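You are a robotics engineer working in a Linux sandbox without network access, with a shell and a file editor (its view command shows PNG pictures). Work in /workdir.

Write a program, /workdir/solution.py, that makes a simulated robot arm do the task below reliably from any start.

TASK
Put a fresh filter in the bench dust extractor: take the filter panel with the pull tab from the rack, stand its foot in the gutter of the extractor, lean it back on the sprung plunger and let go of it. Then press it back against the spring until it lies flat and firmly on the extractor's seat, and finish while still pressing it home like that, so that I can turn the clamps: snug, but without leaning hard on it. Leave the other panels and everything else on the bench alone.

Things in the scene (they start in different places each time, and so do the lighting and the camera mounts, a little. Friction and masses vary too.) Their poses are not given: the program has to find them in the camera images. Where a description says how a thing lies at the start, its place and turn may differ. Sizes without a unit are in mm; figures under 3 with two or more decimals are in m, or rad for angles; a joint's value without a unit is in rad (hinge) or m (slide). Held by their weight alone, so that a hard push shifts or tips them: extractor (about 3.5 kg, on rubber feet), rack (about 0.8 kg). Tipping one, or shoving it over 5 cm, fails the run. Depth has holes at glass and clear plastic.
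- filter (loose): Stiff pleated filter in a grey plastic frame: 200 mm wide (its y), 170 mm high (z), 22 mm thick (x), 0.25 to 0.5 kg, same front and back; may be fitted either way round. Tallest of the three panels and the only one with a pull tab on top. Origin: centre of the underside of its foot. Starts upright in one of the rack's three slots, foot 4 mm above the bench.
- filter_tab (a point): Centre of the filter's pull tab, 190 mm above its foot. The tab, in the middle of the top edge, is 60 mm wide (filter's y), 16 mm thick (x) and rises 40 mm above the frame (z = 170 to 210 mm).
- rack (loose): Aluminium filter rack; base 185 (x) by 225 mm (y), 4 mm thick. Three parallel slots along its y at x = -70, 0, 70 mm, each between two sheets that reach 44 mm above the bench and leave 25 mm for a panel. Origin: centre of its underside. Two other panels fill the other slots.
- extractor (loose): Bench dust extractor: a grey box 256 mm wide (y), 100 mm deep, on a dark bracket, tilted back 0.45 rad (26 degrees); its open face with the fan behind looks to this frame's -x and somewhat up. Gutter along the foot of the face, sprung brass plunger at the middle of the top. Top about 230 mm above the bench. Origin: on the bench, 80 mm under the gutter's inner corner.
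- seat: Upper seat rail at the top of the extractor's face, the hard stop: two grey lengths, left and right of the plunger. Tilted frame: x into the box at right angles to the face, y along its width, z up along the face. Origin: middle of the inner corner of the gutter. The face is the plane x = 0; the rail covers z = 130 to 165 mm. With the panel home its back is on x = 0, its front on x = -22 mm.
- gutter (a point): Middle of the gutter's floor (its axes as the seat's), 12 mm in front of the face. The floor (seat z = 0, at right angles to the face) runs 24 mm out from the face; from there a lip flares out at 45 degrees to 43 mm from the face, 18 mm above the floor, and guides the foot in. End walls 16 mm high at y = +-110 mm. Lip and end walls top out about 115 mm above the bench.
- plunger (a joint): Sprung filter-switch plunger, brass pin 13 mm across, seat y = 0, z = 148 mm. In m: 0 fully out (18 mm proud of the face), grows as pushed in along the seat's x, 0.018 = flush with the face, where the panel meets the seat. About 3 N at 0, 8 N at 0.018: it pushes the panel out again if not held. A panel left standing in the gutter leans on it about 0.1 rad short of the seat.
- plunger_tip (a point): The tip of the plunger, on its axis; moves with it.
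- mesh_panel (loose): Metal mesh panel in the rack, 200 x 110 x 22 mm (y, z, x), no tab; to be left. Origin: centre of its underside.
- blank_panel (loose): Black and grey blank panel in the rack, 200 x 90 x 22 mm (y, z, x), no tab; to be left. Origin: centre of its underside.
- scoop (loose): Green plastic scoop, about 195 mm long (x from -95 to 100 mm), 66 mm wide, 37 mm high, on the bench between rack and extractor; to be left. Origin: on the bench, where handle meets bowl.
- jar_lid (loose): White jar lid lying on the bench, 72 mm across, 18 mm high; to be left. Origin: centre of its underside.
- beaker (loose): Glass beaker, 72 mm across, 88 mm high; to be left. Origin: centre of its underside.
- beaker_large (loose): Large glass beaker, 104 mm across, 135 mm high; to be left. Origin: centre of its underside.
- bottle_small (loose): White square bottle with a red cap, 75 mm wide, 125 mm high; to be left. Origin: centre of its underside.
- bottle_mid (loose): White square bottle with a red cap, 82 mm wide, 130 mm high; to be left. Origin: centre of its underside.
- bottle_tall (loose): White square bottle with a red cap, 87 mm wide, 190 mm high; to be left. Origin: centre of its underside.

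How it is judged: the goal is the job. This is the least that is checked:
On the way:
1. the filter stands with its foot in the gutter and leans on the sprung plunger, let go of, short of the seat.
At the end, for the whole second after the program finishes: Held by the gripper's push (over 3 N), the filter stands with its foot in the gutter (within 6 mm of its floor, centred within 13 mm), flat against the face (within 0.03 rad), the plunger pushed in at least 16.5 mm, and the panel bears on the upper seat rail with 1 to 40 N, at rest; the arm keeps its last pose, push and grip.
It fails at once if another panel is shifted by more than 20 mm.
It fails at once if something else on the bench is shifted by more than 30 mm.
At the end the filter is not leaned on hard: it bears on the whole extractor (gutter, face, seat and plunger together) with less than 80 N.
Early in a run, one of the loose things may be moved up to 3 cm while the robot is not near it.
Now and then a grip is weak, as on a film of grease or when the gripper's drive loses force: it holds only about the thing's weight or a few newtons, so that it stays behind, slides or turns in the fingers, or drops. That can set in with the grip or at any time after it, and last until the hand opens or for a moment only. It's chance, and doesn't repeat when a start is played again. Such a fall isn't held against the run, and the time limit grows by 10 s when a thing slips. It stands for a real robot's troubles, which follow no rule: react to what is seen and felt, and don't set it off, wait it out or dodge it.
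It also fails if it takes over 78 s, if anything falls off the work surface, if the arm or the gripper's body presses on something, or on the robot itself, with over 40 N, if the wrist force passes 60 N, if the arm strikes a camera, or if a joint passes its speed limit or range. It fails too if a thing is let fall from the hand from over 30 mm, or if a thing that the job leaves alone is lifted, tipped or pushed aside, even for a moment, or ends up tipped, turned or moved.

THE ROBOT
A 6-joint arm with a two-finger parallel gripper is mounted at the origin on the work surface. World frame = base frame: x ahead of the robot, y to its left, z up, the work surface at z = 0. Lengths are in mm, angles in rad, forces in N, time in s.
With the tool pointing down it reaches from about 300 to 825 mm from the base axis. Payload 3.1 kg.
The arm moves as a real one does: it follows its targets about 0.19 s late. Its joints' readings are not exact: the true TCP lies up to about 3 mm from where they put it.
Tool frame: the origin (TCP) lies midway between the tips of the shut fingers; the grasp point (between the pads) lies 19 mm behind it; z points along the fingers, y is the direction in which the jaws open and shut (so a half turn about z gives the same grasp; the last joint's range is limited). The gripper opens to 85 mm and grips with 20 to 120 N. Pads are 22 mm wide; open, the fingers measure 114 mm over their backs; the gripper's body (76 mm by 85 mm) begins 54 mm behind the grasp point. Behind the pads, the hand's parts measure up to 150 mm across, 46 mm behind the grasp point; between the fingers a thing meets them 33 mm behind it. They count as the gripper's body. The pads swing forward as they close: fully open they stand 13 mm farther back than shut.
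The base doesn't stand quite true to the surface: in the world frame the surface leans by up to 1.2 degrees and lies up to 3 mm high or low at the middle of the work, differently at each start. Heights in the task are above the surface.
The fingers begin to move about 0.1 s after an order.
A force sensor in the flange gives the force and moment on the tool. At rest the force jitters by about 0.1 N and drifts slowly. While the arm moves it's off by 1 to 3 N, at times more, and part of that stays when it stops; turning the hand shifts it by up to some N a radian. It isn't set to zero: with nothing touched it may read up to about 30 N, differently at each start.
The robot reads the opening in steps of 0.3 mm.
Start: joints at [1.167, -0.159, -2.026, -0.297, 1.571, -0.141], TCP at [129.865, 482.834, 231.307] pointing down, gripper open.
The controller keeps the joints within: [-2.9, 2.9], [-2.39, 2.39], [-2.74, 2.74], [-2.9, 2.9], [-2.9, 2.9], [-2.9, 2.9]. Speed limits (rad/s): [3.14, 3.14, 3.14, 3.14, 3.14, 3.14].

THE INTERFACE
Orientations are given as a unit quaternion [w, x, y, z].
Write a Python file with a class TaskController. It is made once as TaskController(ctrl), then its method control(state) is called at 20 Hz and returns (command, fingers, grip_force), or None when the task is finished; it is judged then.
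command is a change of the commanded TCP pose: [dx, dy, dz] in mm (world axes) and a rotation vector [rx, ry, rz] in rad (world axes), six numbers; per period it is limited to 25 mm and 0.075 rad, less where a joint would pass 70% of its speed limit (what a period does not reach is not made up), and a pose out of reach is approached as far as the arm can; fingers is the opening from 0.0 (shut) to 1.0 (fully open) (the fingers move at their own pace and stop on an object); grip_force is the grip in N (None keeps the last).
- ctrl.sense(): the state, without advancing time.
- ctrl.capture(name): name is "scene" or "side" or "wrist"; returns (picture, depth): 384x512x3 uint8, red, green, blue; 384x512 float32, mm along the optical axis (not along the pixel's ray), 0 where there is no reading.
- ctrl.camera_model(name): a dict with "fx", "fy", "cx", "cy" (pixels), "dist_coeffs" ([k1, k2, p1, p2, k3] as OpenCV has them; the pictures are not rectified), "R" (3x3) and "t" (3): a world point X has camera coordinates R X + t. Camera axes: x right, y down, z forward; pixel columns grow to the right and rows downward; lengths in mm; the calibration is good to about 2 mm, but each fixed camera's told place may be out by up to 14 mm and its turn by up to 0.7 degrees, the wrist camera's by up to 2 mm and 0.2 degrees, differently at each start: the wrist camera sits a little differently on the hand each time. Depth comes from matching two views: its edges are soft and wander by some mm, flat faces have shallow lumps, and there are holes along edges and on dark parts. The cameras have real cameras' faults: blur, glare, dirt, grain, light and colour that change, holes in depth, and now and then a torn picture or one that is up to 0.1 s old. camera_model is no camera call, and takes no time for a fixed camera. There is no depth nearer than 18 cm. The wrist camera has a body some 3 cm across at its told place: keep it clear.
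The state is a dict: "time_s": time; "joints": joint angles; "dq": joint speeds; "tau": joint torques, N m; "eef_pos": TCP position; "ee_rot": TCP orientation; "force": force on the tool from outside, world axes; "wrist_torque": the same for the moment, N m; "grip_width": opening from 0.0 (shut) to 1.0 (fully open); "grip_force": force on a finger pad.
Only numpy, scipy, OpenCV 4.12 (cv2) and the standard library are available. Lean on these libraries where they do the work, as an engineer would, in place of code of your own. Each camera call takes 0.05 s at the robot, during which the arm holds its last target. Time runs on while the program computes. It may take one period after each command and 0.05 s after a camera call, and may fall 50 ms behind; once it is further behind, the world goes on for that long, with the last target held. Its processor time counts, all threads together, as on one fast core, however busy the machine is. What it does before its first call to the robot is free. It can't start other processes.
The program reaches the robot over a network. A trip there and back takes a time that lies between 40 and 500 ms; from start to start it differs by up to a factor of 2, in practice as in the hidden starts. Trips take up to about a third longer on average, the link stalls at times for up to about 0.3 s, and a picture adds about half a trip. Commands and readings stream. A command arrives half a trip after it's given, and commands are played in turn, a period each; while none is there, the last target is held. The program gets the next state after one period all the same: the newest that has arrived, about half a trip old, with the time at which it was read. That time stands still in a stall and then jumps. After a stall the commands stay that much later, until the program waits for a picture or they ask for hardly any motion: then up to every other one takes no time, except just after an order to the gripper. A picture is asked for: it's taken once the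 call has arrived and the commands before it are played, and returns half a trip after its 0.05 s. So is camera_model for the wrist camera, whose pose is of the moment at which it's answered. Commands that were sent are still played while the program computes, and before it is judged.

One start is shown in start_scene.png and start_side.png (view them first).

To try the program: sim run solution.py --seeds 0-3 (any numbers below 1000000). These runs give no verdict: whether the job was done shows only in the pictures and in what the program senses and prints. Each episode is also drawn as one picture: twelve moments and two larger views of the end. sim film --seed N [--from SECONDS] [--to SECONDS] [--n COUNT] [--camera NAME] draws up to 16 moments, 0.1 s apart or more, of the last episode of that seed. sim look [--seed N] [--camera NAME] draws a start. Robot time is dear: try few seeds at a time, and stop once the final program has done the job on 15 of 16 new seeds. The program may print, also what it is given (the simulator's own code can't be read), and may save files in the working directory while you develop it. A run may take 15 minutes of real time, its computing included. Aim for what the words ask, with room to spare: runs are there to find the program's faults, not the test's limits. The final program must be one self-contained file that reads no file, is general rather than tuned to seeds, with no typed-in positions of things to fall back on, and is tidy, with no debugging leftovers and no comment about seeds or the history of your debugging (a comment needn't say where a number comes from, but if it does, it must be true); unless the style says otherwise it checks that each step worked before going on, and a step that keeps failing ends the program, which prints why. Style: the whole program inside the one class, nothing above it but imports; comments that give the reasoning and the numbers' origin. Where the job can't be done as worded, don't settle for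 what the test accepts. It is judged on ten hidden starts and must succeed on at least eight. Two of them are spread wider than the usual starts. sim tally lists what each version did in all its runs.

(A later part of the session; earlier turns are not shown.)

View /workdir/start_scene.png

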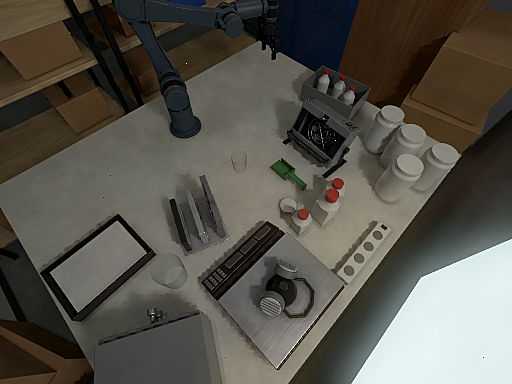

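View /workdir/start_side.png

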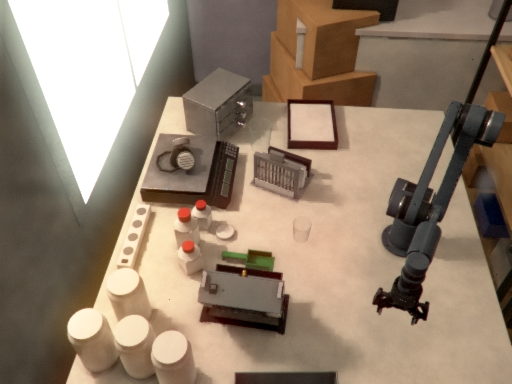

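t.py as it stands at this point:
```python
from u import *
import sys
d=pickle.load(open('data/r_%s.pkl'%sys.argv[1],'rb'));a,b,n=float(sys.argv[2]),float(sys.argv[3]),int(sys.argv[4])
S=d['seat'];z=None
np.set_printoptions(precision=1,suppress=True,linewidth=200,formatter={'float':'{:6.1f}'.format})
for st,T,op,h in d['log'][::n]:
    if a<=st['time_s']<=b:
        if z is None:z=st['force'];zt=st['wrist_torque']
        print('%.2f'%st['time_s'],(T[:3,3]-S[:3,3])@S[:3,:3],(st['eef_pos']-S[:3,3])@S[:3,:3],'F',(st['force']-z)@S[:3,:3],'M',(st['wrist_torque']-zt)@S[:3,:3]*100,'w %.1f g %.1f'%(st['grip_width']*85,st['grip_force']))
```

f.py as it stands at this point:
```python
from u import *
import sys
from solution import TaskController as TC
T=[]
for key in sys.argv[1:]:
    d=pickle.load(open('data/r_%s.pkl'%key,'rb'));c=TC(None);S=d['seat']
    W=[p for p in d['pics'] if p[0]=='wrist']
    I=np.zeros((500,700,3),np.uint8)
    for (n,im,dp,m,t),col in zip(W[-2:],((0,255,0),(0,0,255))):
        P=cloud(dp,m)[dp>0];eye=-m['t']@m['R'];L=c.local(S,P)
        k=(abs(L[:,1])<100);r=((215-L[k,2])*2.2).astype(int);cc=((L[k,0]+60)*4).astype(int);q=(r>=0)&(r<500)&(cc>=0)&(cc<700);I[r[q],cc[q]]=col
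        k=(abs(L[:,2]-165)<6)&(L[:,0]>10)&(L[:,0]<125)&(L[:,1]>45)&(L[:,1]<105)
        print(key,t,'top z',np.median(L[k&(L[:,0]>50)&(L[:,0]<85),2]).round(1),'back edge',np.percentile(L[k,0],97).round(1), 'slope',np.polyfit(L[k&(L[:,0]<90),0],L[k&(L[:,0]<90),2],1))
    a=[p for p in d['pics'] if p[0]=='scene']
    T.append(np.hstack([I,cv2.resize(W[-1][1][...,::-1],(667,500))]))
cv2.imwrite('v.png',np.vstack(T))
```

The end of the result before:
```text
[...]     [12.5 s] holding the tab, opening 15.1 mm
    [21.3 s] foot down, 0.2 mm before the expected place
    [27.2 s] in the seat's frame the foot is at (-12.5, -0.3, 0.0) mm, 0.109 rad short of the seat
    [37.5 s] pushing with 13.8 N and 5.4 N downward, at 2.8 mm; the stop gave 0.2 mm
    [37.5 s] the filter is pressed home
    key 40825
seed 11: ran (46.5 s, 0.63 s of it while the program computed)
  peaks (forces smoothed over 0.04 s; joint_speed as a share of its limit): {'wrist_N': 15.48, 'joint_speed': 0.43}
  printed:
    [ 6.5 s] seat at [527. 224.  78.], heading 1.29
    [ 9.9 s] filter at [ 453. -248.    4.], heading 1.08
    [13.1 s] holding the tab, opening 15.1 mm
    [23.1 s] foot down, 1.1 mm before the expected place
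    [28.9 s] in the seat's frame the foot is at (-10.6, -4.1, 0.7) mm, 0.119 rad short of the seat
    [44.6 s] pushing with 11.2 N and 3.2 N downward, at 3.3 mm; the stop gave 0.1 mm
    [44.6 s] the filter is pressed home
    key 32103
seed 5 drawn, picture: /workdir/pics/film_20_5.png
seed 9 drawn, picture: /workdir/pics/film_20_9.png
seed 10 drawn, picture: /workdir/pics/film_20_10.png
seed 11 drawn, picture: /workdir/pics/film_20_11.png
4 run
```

```bash
cd /workdir; python3 t.py 36747 32 49 8; echo; python3 t.py 32103 31 45 8; echo;  python3 t.py 38526 30.5 40 6; python3 t.py 38526 20.5 24 3; python3 f.py 36747 38526 40825 32103
```

```text
32.03 [ -52.0    0.0  151.1] [ -55.6    0.5  150.2] F [   0.0    0.0    0.0] M [   0.0    0.0    0.0] w 0.0 g 0.0
32.45 [ -52.0    0.0  151.1] [ -52.0   -0.2  150.9] F [   0.1   -0.0    0.0] M [   1.0    0.9    0.9] w 0.0 g 0.0
32.84 [ -50.3   -0.0  151.1] [ -51.9   -0.3  151.0] F [   0.2    0.1   -0.1] M [   0.7    0.9    1.1] w 0.0 g 0.0
33.24 [ -47.0   -0.0  151.1] [ -50.0   -0.4  151.0] F [   0.1   -0.4   -0.0] M [  -1.6    0.8   -2.6] w 0.0 g 0.0
33.65 [ -43.7   -0.0  151.1] [ -46.6   -0.4  151.0] F [  -0.1   -0.1   -0.3] M [  -0.4    1.6   -0.0] w 0.0 g 0.0
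33.94 [ -41.4    0.0  151.1] [ -44.4   -0.5  151.1] F [  -2.0    0.5    0.4] M [   5.4    9.4   15.8] w -0.0 g 0.9
34.45 [ -38.7    0.0  151.1] [ -41.4   -0.5  151.3] F [  -2.5    0.8    1.3] M [   6.0   -5.7   17.1] w -0.0 g 1.3
34.84 [ -36.2    0.1  151.1] [ -38.9   -0.5  151.5] F [  -3.0    0.9    2.1] M [   8.0  -22.2   18.0] w -0.0 g 1.6
35.22 [ -33.8    0.1  151.3] [ -36.6   -0.6  151.5] F [  -3.7    0.8    3.0] M [   7.1  -35.4   18.4] w -0.0 g 1.8
35.64 [ -31.4    0.2  151.5] [ -34.5   -0.8  151.1] F [  -4.1    1.7    3.7] M [  11.5  -37.1   30.4] w -0.0 g 2.1
36.05 [ -29.0    0.3  151.7] [ -32.3   -0.9  151.2] F [  -4.5    2.1    3.6] M [  14.8  -37.0   38.1] w -0.0 g 2.3
36.44 [ -27.5    0.4  151.9] [ -30.4   -1.1  151.3] F [  -4.7    2.3    4.0] M [  16.8  -36.5   43.1] w -0.0 g 2.5
36.84 [ -26.0    0.6  152.1] [ -29.2   -1.4  151.3] F [  -5.3    2.7    3.8] M [  17.4  -33.6   48.8] w -0.0 g 2.7
37.19 [ -24.7    0.7  152.2] [ -28.3   -1.6  151.4] F [  -5.4    2.8    3.6] M [  18.6  -33.9   51.7] w -0.0 g 2.8
37.64 [ -23.9    0.8  152.3] [ -27.7   -1.9  151.4] F [  -5.8    3.0    3.7] M [  20.0  -33.5   54.7] w -0.0 g 2.8
38.05 [ -22.5    1.0  152.4] [ -27.0   -2.1  151.4] F [  -5.6    2.8    4.1] M [  18.8  -36.1   50.8] w -0.0 g 2.9
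38.42 [ -21.4    1.2  152.5] [ -26.2   -2.3  151.5] F [  -8.0    3.5    3.7] M [  23.2  -18.6   63.8] w -0.0 g 4.0
38.83 [ -20.7    1.4  152.5] [ -25.3   -2.5  151.5] F [  -8.9    3.3    3.4] M [  21.4  -11.3   58.3] w -0.0 g 4.4
39.24 [ -20.5    1.6  152.3] [ -25.0   -2.6  151.6] F [ -12.7    5.7    3.9] M [  36.6   12.1  101.5] w -0.0 g 6.4
39.62 [ -20.7    2.0  152.0] [ -25.0   -2.7  151.7] F [ -12.8    5.7    3.1] M [  37.5   22.2  104.1] w -0.0 g 6.4
40.04 [ -21.0    2.3  151.7] [ -25.0   -2.7  151.7] F [ -12.9    5.9    2.8] M [  38.3   26.8  105.2] w -0.0 g 6.4
40.45 [ -21.3    2.7  151.3] [ -25.0   -2.7  151.7] F [ -12.6    6.2    2.7] M [  39.2   30.6  107.9] w -0.0 g 6.3
40.85 [ -21.5    3.0  151.0] [ -25.0   -2.7  151.7] F [ -12.3    5.4    2.5] M [  37.0   34.2   98.7] w -0.0 g 6.1
41.24 [ -21.8    3.4  150.6] [ -25.0   -2.8  151.7] F [ -12.3    5.7    2.3] M [  37.8   37.3  100.5] w -0.0 g 6.0
41.63 [ -21.9    3.6  150.3] [ -25.1   -2.6  151.6] F [ -11.9    3.6    3.8] M [  24.8    9.3   65.9] w -0.0 g 6.0
42.04 [ -21.7    3.8  150.2] [ -25.1   -2.5  151.5] F [ -11.8    2.3    4.5] M [  16.7   -7.2   40.6] w -0.0 g 5.8
42.44 [ -21.4    3.9  150.1] [ -25.1   -2.5  151.5] F [ -11.4    2.0    4.4] M [  13.6   -7.5   32.7] w -0.0 g 5.6
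42.84 [ -21.1    4.0  150.0] [ -25.1   -2.5  151.6] F [ -10.9    2.0    4.2] M [  13.6   -2.4   31.0] w -0.0 g 5.4
43.23 [ -20.7    4.1  149.9] [ -25.2   -2.5  151.6] F [ -10.6    1.8    3.5] M [  13.2    3.5   29.5] w -0.0 g 5.3
43.65 [ -20.4    4.2  149.7] [ -25.2   -2.5  151.6] F [ -10.2    1.7    3.0] M [  12.0    9.1   26.8] w -0.0 g 5.0
44.04 [ -20.1    4.3  149.5] [ -25.2   -2.5  151.6] F [  -9.4    2.0    2.9] M [  13.8    9.9   30.1] w -0.0 g 4.8
44.45 [ -19.8    4.4  149.3] [ -25.2   -2.5  151.6] F [  -9.2    1.7    2.4] M [  11.5   13.8   25.8] w -0.0 g 4.6
44.85 [ -19.4    4.5  149.1] [ -25.3   -2.5  151.6] F [  -8.8    1.4    2.0] M [  11.8   20.5   25.0] w -0.0 g 4.4
45.25 [ -19.1    4.6  148.8] [ -25.1   -2.6  151.7] F [ -11.7    3.1    2.6] M [  21.4   28.6   50.2] w -0.0 g 5.8
45.64 [ -19.3    4.8  148.4] [ -25.0   -2.6  151.7] F [ -12.1    3.4    2.7] M [  23.9   31.4   57.1] w -0.0 g 6.1
46.05 [ -19.4    5.0  148.2] [ -25.1   -2.5  151.6] F [ -12.1    1.7    4.0] M [  11.3    4.1   23.0] w -0.0 g 6.0
46.45 [ -19.2    5.0  148.1] [ -25.1   -2.4  151.6] F [ -11.8    0.9    4.2] M [   7.2   -2.9    9.7] w -0.0 g 5.8
46.85 [ -19.0    5.1  147.9] [ -25.1   -2.4  151.6] F [ -11.4    0.7    3.9] M [   6.2    0.4    8.0] w -0.0 g 5.7
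47.24 [ -18.7    5.1  147.8] [ -25.1   -2.4  151.6] F [ -11.1    0.8    3.7] M [   4.7    5.9    5.7] w -0.0 g 5.5
47.65 [ -18.6    5.2  147.7] [ -25.0   -2.5  151.6] F [ -12.8    2.2    4.8] M [  15.4   -1.1   34.2] w -0.0 g 6.4
48.04 [ -18.6    5.3  147.5] [ -25.0   -2.6  151.6] F [ -13.0    3.0    4.5] M [  20.6    3.8   47.4] w -0.0 g 6.6
48.57 [ -18.6    5.4  147.4] [ -25.0   -2.5  151.5] F [ -12.9    1.6    5.4] M [  11.1  -15.2   20.1] w -0.0 g 6.4

31.30 [ -52.0    0.0  150.4] [ -51.8    0.3  150.0] F [   0.0    0.0    0.0] M [   0.0    0.0    0.0] w 0.0 g 0.0
31.68 [ -49.9    0.0  150.4] [ -51.9   -0.0  150.4] F [   0.1   -0.2   -0.2] M [   0.7   -0.1   -0.6] w 0.0 g 0.0
32.10 [ -46.6   -0.0  150.4] [ -49.2   -0.0  150.4] F [  -0.1   -0.3    0.0] M [   0.6   -0.9   -0.2] w 0.0 g 0.0
32.51 [ -43.4    0.0  150.4] [ -45.9   -0.1  150.4] F [   0.1   -0.0   -0.2] M [   0.8   -0.3   -0.1] w 0.0 g 0.0
32.91 [ -40.1    0.0  150.4] [ -42.7   -0.1  150.4] F [   0.4   -0.1   -0.1] M [   0.2    0.3   -0.8] w 0.0 g 0.0
33.30 [ -37.3    0.0  150.3] [ -39.7   -0.3  150.7] F [  -2.5    0.9    0.3] M [   6.1    4.4   15.9] w -0.0 g 1.3
33.69 [ -34.9    0.1  150.3] [ -37.1   -0.2  150.8] F [  -3.1    0.4    1.5] M [   4.8  -12.9    9.9] w -0.0 g 1.6
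34.10 [ -32.7    0.1  150.4] [ -34.6   -0.2  150.9] F [  -4.5    0.2    3.4] M [   2.8  -37.3    5.3] w -0.0 g 1.9
34.50 [ -30.4    0.1  150.6] [ -32.4   -0.2  151.1] F [  -4.4    0.7    4.1] M [   2.8  -40.8    6.9] w -0.0 g 2.2
34.73 [ -29.4    0.2  150.7] [ -31.2   -0.2  151.2] F [  -4.4    0.5    3.4] M [   3.7  -37.3    9.2] w -0.0 g 2.3
35.31 [ -27.9    0.2  150.9] [ -29.4   -0.2  151.3] F [  -5.1    0.5    3.8] M [   5.4  -33.2   11.3] w -0.0 g 2.5
35.71 [ -26.5    0.2  151.0] [ -28.1   -0.2  151.3] F [  -4.9    0.9    3.5] M [   5.0  -27.8   13.0] w -0.0 g 2.7
36.10 [ -25.2    0.3  151.1] [ -26.8   -0.2  151.4] F [  -5.9    0.7    3.1] M [   6.0  -23.8   13.6] w -0.0 g 2.9
36.51 [ -24.1    0.3  151.2] [ -25.5   -0.2  151.5] F [  -5.8    1.1    2.9] M [   6.5  -20.2   15.5] w -0.0 g 3.0
36.90 [ -23.1    0.4  151.2] [ -24.5   -0.2  151.5] F [  -6.1    0.8    2.7] M [   6.2  -18.7   16.4] w -0.0 g 3.2
37.31 [ -22.1    0.5  151.1] [ -23.5   -0.2  151.5] F [  -6.8    0.9    3.0] M [   6.5  -16.2   18.7] w -0.0 g 3.4
37.68 [ -21.3    0.5  151.1] [ -22.8   -0.3  151.6] F [  -8.3    2.0    3.3] M [  13.4   -5.2   36.9] w -0.0 g 4.5
38.10 [ -21.3    0.8  150.9] [ -22.4   -0.5  151.7] F [ -13.8    4.9    3.5] M [  31.4   22.2   89.1] w -0.0 g 7.0
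38.51 [ -21.7    1.1  150.5] [ -22.4   -0.6  151.7] F [ -13.6    5.0    3.4] M [  30.9   27.0   88.3] w -0.0 g 7.0
38.90 [ -22.2    1.4  150.1] [ -22.4   -0.6  151.7] F [ -13.5    5.0    3.4] M [  30.9   27.4   88.5] w -0.0 g 7.0
39.31 [ -22.6    1.7  149.8] [ -22.4   -0.6  151.7] F [ -13.6    5.1    3.3] M [  31.0   27.5   88.2] w -0.0 g 7.0
39.71 [ -22.9    2.0  149.5] [ -22.4   -0.6  151.7] F [ -13.7    5.0    3.2] M [  31.1   27.4   88.6] w -0.0 g 7.0
40.11 [ -23.3    2.3  149.1] [ -22.4   -0.6  151.7] F [ -13.8    5.0    3.2] M [  31.1   27.1   88.5] w -0.0 g 7.0
40.51 [ -23.5    2.5  148.9] [ -22.6   -0.4  151.6] F [ -12.4    2.3    4.5] M [  13.9   -2.1   37.8] w -0.0 g 6.5
40.91 [ -23.2    2.6  148.8] [ -22.6   -0.3  151.6] F [ -11.3    0.4    5.1] M [   0.7  -15.6    2.2] w -0.0 g 5.8
41.31 [ -22.9    2.6  148.7] [ -22.7   -0.3  151.6] F [ -11.0    0.6    3.6] M [   4.9    4.3   12.8] w -0.0 g 5.5
41.71 [ -22.8    2.7  148.5] [ -22.7   -0.3  151.7] F [ -10.5    1.0    2.6] M [   7.5   18.6   19.6] w -0.0 g 5.3
42.11 [ -22.5    2.7  148.3] [ -22.7   -0.3  151.6] F [  -9.8   -0.1    3.2] M [   0.9    8.8   -0.7] w -0.0 g 5.0
42.51 [ -22.1    2.7  148.1] [ -22.7   -0.3  151.7] F [  -9.1   -0.3    2.4] M [   0.8   18.9   -0.3] w -0.0 g 4.7
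42.90 [ -21.7    2.7  147.8] [ -22.8   -0.3  151.7] F [  -8.6   -0.1    1.6] M [   2.3   31.0    2.8] w -0.0 g 4.4
43.31 [ -21.2    2.7  147.5] [ -22.7   -0.4  151.7] F [  -9.7    1.8    1.6] M [  12.5   30.8   32.2] w -0.0 g 4.9
43.68 [ -21.3    2.9  147.1] [ -22.6   -0.5  151.7] F [ -11.8    3.7    2.1] M [  25.2   32.8   67.9] w -0.0 g 5.9
44.22 [ -21.3    3.0  146.9] [ -22.6   -0.4  151.6] F [ -11.2    2.0    3.3] M [  13.5   10.6   36.3] w -0.0 g 5.7

30.58 [ -52.0   -0.0  149.5] [ -51.0    0.1  150.2] F [   0.0    0.0    0.0] M [   0.0    0.0    0.0] w 0.0 g 0.0
30.88 [ -52.0   -0.0  149.5] [ -50.8    0.1  150.1] F [   0.2    0.1    0.5] M [   0.8   -0.0    0.8] w 0.0 g 0.0
31.18 [ -49.9    0.0  149.5] [ -51.3   -0.0  149.9] F [   0.4    0.3    0.5] M [   0.8   -0.1    0.9] w 0.0 g 0.0
31.49 [ -47.4   -0.0  149.5] [ -51.1   -0.2  149.1] F [   0.3    0.5    0.8] M [   2.3   -1.7   -0.9] w 0.0 g 0.0
31.78 [ -44.9   -0.0  149.5] [ -49.2   -0.3  149.1] F [   0.3    0.4    0.1] M [   1.1    0.2    0.3] w 0.0 g 0.0
32.09 [ -42.3   -0.0  149.5] [ -45.7   -0.1  149.5] F [   0.6   -0.2   -0.3] M [  -0.3   -0.9    0.9] w 0.0 g 0.0
32.38 [ -39.8    0.0  149.5] [ -43.1   -0.1  149.6] F [   0.4   -0.2   -0.0] M [   0.2   -0.5    0.6] w 0.0 g 0.0
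32.68 [ -37.4    0.0  149.5] [ -42.5   -0.5  148.8] F [  -0.7    0.4    0.8] M [   2.4   -5.4    4.9] w -0.0 g 0.4
32.99 [ -35.5   -0.0  149.4] [ -38.8   -0.3  149.3] F [  -2.7   -1.1   -0.3] M [  -6.9   26.3  -18.2] w 0.0 g 1.4
33.26 [ -33.8   -0.1  149.2] [ -36.5   -0.2  149.5] F [  -3.2   -1.4   -0.6] M [  -7.6   28.0  -19.5] w 0.0 g 1.6
33.59 [ -32.1   -0.1  149.0] [ -34.4   -0.2  149.6] F [  -3.4   -1.0    0.0] M [  -4.6   18.9  -12.3] w 0.0 g 1.9
33.88 [ -30.5   -0.2  148.9] [ -32.8   -0.3  149.6] F [  -4.1   -0.4    1.2] M [  -1.6    6.3   -6.1] w -0.0 g 2.1
34.15 [ -29.3   -0.2  148.8] [ -31.5   -0.3  149.7] F [  -4.5    0.1    1.6] M [   0.1   -3.4   -2.8] w -0.0 g 2.2
34.48 [ -28.3   -0.2  148.8] [ -30.0   -0.4  149.7] F [  -4.4    0.1    2.1] M [  -0.1  -13.3   -1.2] w -0.0 g 2.4
34.77 [ -27.3   -0.1  148.8] [ -28.8   -0.5  149.6] F [  -4.7    0.5    4.2] M [   5.0  -43.3   14.5] w -0.0 g 2.5
35.08 [ -26.2   -0.1  149.0] [ -27.7   -0.5  149.7] F [  -5.1    0.2    4.0] M [   5.2  -43.5   17.3] w -0.0 g 2.7
35.38 [ -25.2   -0.1  149.1] [ -26.7   -0.5  149.7] F [  -5.1    0.8    3.8] M [   5.1  -38.4   14.9] w -0.0 g 2.8
35.67 [ -24.3   -0.1  149.1] [ -25.8   -0.5  149.7] F [  -5.4    0.6    3.9] M [   5.0  -34.7   13.7] w -0.0 g 2.9
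35.98 [ -23.3   -0.0  149.2] [ -24.9   -0.4  149.8] F [  -5.3    1.0    3.9] M [   5.3  -32.0   11.9] w -0.0 g 3.0
36.28 [ -22.5    0.0  149.3] [ -24.1   -0.5  149.8] F [  -6.4    0.9    4.1] M [   7.2  -31.4   19.0] w -0.0 g 3.4
36.45 [ -21.9    0.1  149.4] [ -23.6   -0.5  149.9] F [  -6.7    1.5    4.4] M [   7.5  -32.0   18.9] w -0.0 g 3.5
36.89 [ -21.2    0.1  149.4] [ -23.0   -0.6  149.9] F [  -9.0    2.4    5.0] M [  16.2  -29.8   43.1] w -0.0 g 4.8
37.19 [ -20.7    0.3  149.5] [ -22.8   -0.8  150.0] F [ -11.8    4.5    6.3] M [  28.0  -31.1   79.2] w -0.0 g 6.1
37.46 [ -20.5    0.5  149.5] [ -22.7   -0.9  150.0] F [ -14.0    5.9    7.4] M [  37.9  -37.5  105.4] w -0.0 g 7.3
37.79 [ -20.6    0.8  149.6] [ -22.6   -0.9  149.9] F [ -15.5    6.3    8.8] M [  42.5  -52.2  118.1] w -0.0 g 8.1
38.09 [ -20.8    1.1  149.8] [ -22.6   -0.9  149.9] F [ -15.9    6.2    9.1] M [  40.6  -57.4  114.9] w -0.0 g 8.3
38.38 [ -21.1    1.4  149.9] [ -22.6   -0.9  149.9] F [ -16.1    6.2    9.2] M [  40.6  -58.3  114.5] w -0.0 g 8.3
38.67 [ -21.4    1.6  150.0] [ -22.6   -0.9  149.9] F [ -15.8    5.8    9.3] M [  39.3  -56.7  112.2] w -0.0 g 8.3
38.98 [ -21.4    1.8  150.0] [ -22.7   -0.8  150.0] F [ -13.9    4.1    6.0] M [  26.4  -13.5   74.0] w -0.0 g 7.3
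39.29 [ -21.4    2.0  149.9] [ -22.7   -0.7  150.0] F [ -13.9    2.2    5.4] M [  16.0   -4.2   45.4] w -0.0 g 7.2
39.76 [ -21.4    2.0  149.9] [ -22.7   -0.6  150.1] F [ -13.7    0.6    4.9] M [   6.3    5.8   15.4] w -0.0 g 7.2
20.58 [ -49.2    0.0  181.0] [ -50.8   -0.0  187.6] F [   0.0    0.0    0.0] M [   0.0    0.0    0.0] w 15.1 g 59.5
20.74 [ -49.0    0.0  179.8] [ -50.3   -0.0  184.8] F [   0.1   -0.3   -0.0] M [  -0.5    0.1   -0.9] w 15.1 g 59.5
20.86 [ -48.8   -0.0  178.6] [ -49.7   -0.0  182.8] F [   0.0   -0.2    0.1] M [   0.7   -0.3   -0.2] w 15.1 g 59.5
21.03 [ -48.5    0.0  177.4] [ -49.2   -0.1  180.9] F [  -0.1   -0.2   -0.4] M [   0.2    0.7   -0.4] w 15.1 g 59.5
21.16 [ -48.3   -0.0  176.3] [ -48.9   -0.1  179.9] F [   0.2    0.1   -0.5] M [  -1.2    1.2   -0.8] w 15.1 g 59.5
21.33 [ -48.0    0.0  175.1] [ -48.7   -0.1  178.6] F [   0.2    0.1   -0.4] M [  -0.9    0.8   -0.3] w 15.1 g 59.5
21.47 [ -47.8   -0.0  173.9] [ -48.4   -0.1  177.6] F [   0.5    0.1    0.0] M [  -0.3    0.4   -1.4] w 15.1 g 59.5
21.62 [ -47.6    0.0  172.7] [ -48.2   -0.1  176.4] F [   0.6   -0.1   -0.3] M [  -0.2    0.6   -0.9] w 15.1 g 59.5
21.78 [ -47.3    0.0  171.6] [ -47.9   -0.1  175.1] F [   0.5   -0.1   -0.3] M [  -0.0    1.0   -1.2] w 15.1 g 59.5
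21.94 [ -47.1    0.0  170.4] [ -47.7   -0.1  173.9] F [   0.6    0.0   -0.4] M [  -0.4    1.2   -1.1] w 15.1 g 59.5
22.09 [ -46.9    0.0  169.2] [ -47.4   -0.1  172.7] F [   0.3    0.4    0.5] M [   3.7    1.2    1.0] w 15.1 g 59.5
22.22 [ -46.6    0.0  168.0] [ -47.3   -0.4  172.6] F [   0.1    1.0    3.8] M [  26.7   -5.7    5.4] w 15.1 g 59.8
22.40 [ -44.9    0.0  168.9] [ -47.2   -0.9  172.4] F [  -1.1    2.6   10.7] M [  82.6   -8.8   16.9] w 15.1 g 61.0
22.53 [ -40.8   -0.0  170.8] [ -47.1   -1.2  172.3] F [  -1.7    3.3   14.1] M [ 116.6  -14.7   23.3] w 15.1 g 61.5
22.69 [ -36.2   -0.0  173.0] [ -47.0   -1.5  172.3] F [  -1.9    4.2   17.8] M [ 152.3  -39.4   30.7] w 15.1 g 62.1
22.83 [ -32.8   -0.0  174.7] [ -45.6   -1.7  172.3] F [  -3.1    5.8   24.9] M [ 182.3  -64.2   39.8] w 15.1 g 63.1
22.96 [ -31.9   -0.0  175.1] [ -42.5   -1.7  172.8] F [  -1.2    4.6   20.3] M [ 130.2  -57.3   27.1] w 15.1 g 62.7
23.36 [ -31.9   -0.0  175.1] [ -33.4   -1.1  173.9] F [   1.1   -3.2    9.7] M [ -74.1  -75.5  -13.5] w 15.1 g 60.8
23.48 [ -31.9   -0.0  175.1] [ -32.9   -1.1  173.9] F [   1.2   -2.9    9.9] M [ -68.3  -74.4  -12.4] w 15.1 g 60.7
23.64 [ -31.9   -0.0  175.1] [ -32.7   -1.0  173.9] F [   0.9   -3.3    9.5] M [ -74.5  -78.8  -12.2] w 15.1 g 60.7
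23.96 [ -31.9   -0.0  175.1] [ -32.7   -1.0  173.9] F [   1.1   -3.3    9.5] M [ -75.5  -78.9  -12.0] w 15.1 g 60.7
36747 30.1333 top z 165.4 back edge 89.4 slope [  0.001 165.221]
36747 48.8917 top z 165.3 back edge 95.8 slope [ -0.002 165.434]
38526 28.2833 top z 163.8 back edge 92.3 slope [  0.    163.732]
38526 39.9917 top z 164.2 back edge 95.0 slope [  0.004 163.859]
40825 27.1833 top z 163.5 back edge 92.5 slope [ -0.006 164.103]
40825 37.5333 top z 164.4 back edge 96.6 slope [  0.    164.383]
32103 28.9417 top z 164.5 back edge 91.6 slope [  0.004 164.244]
32103 44.5667 top z 164.9 back edge 97.2 slope [  0.002 164.837]
```

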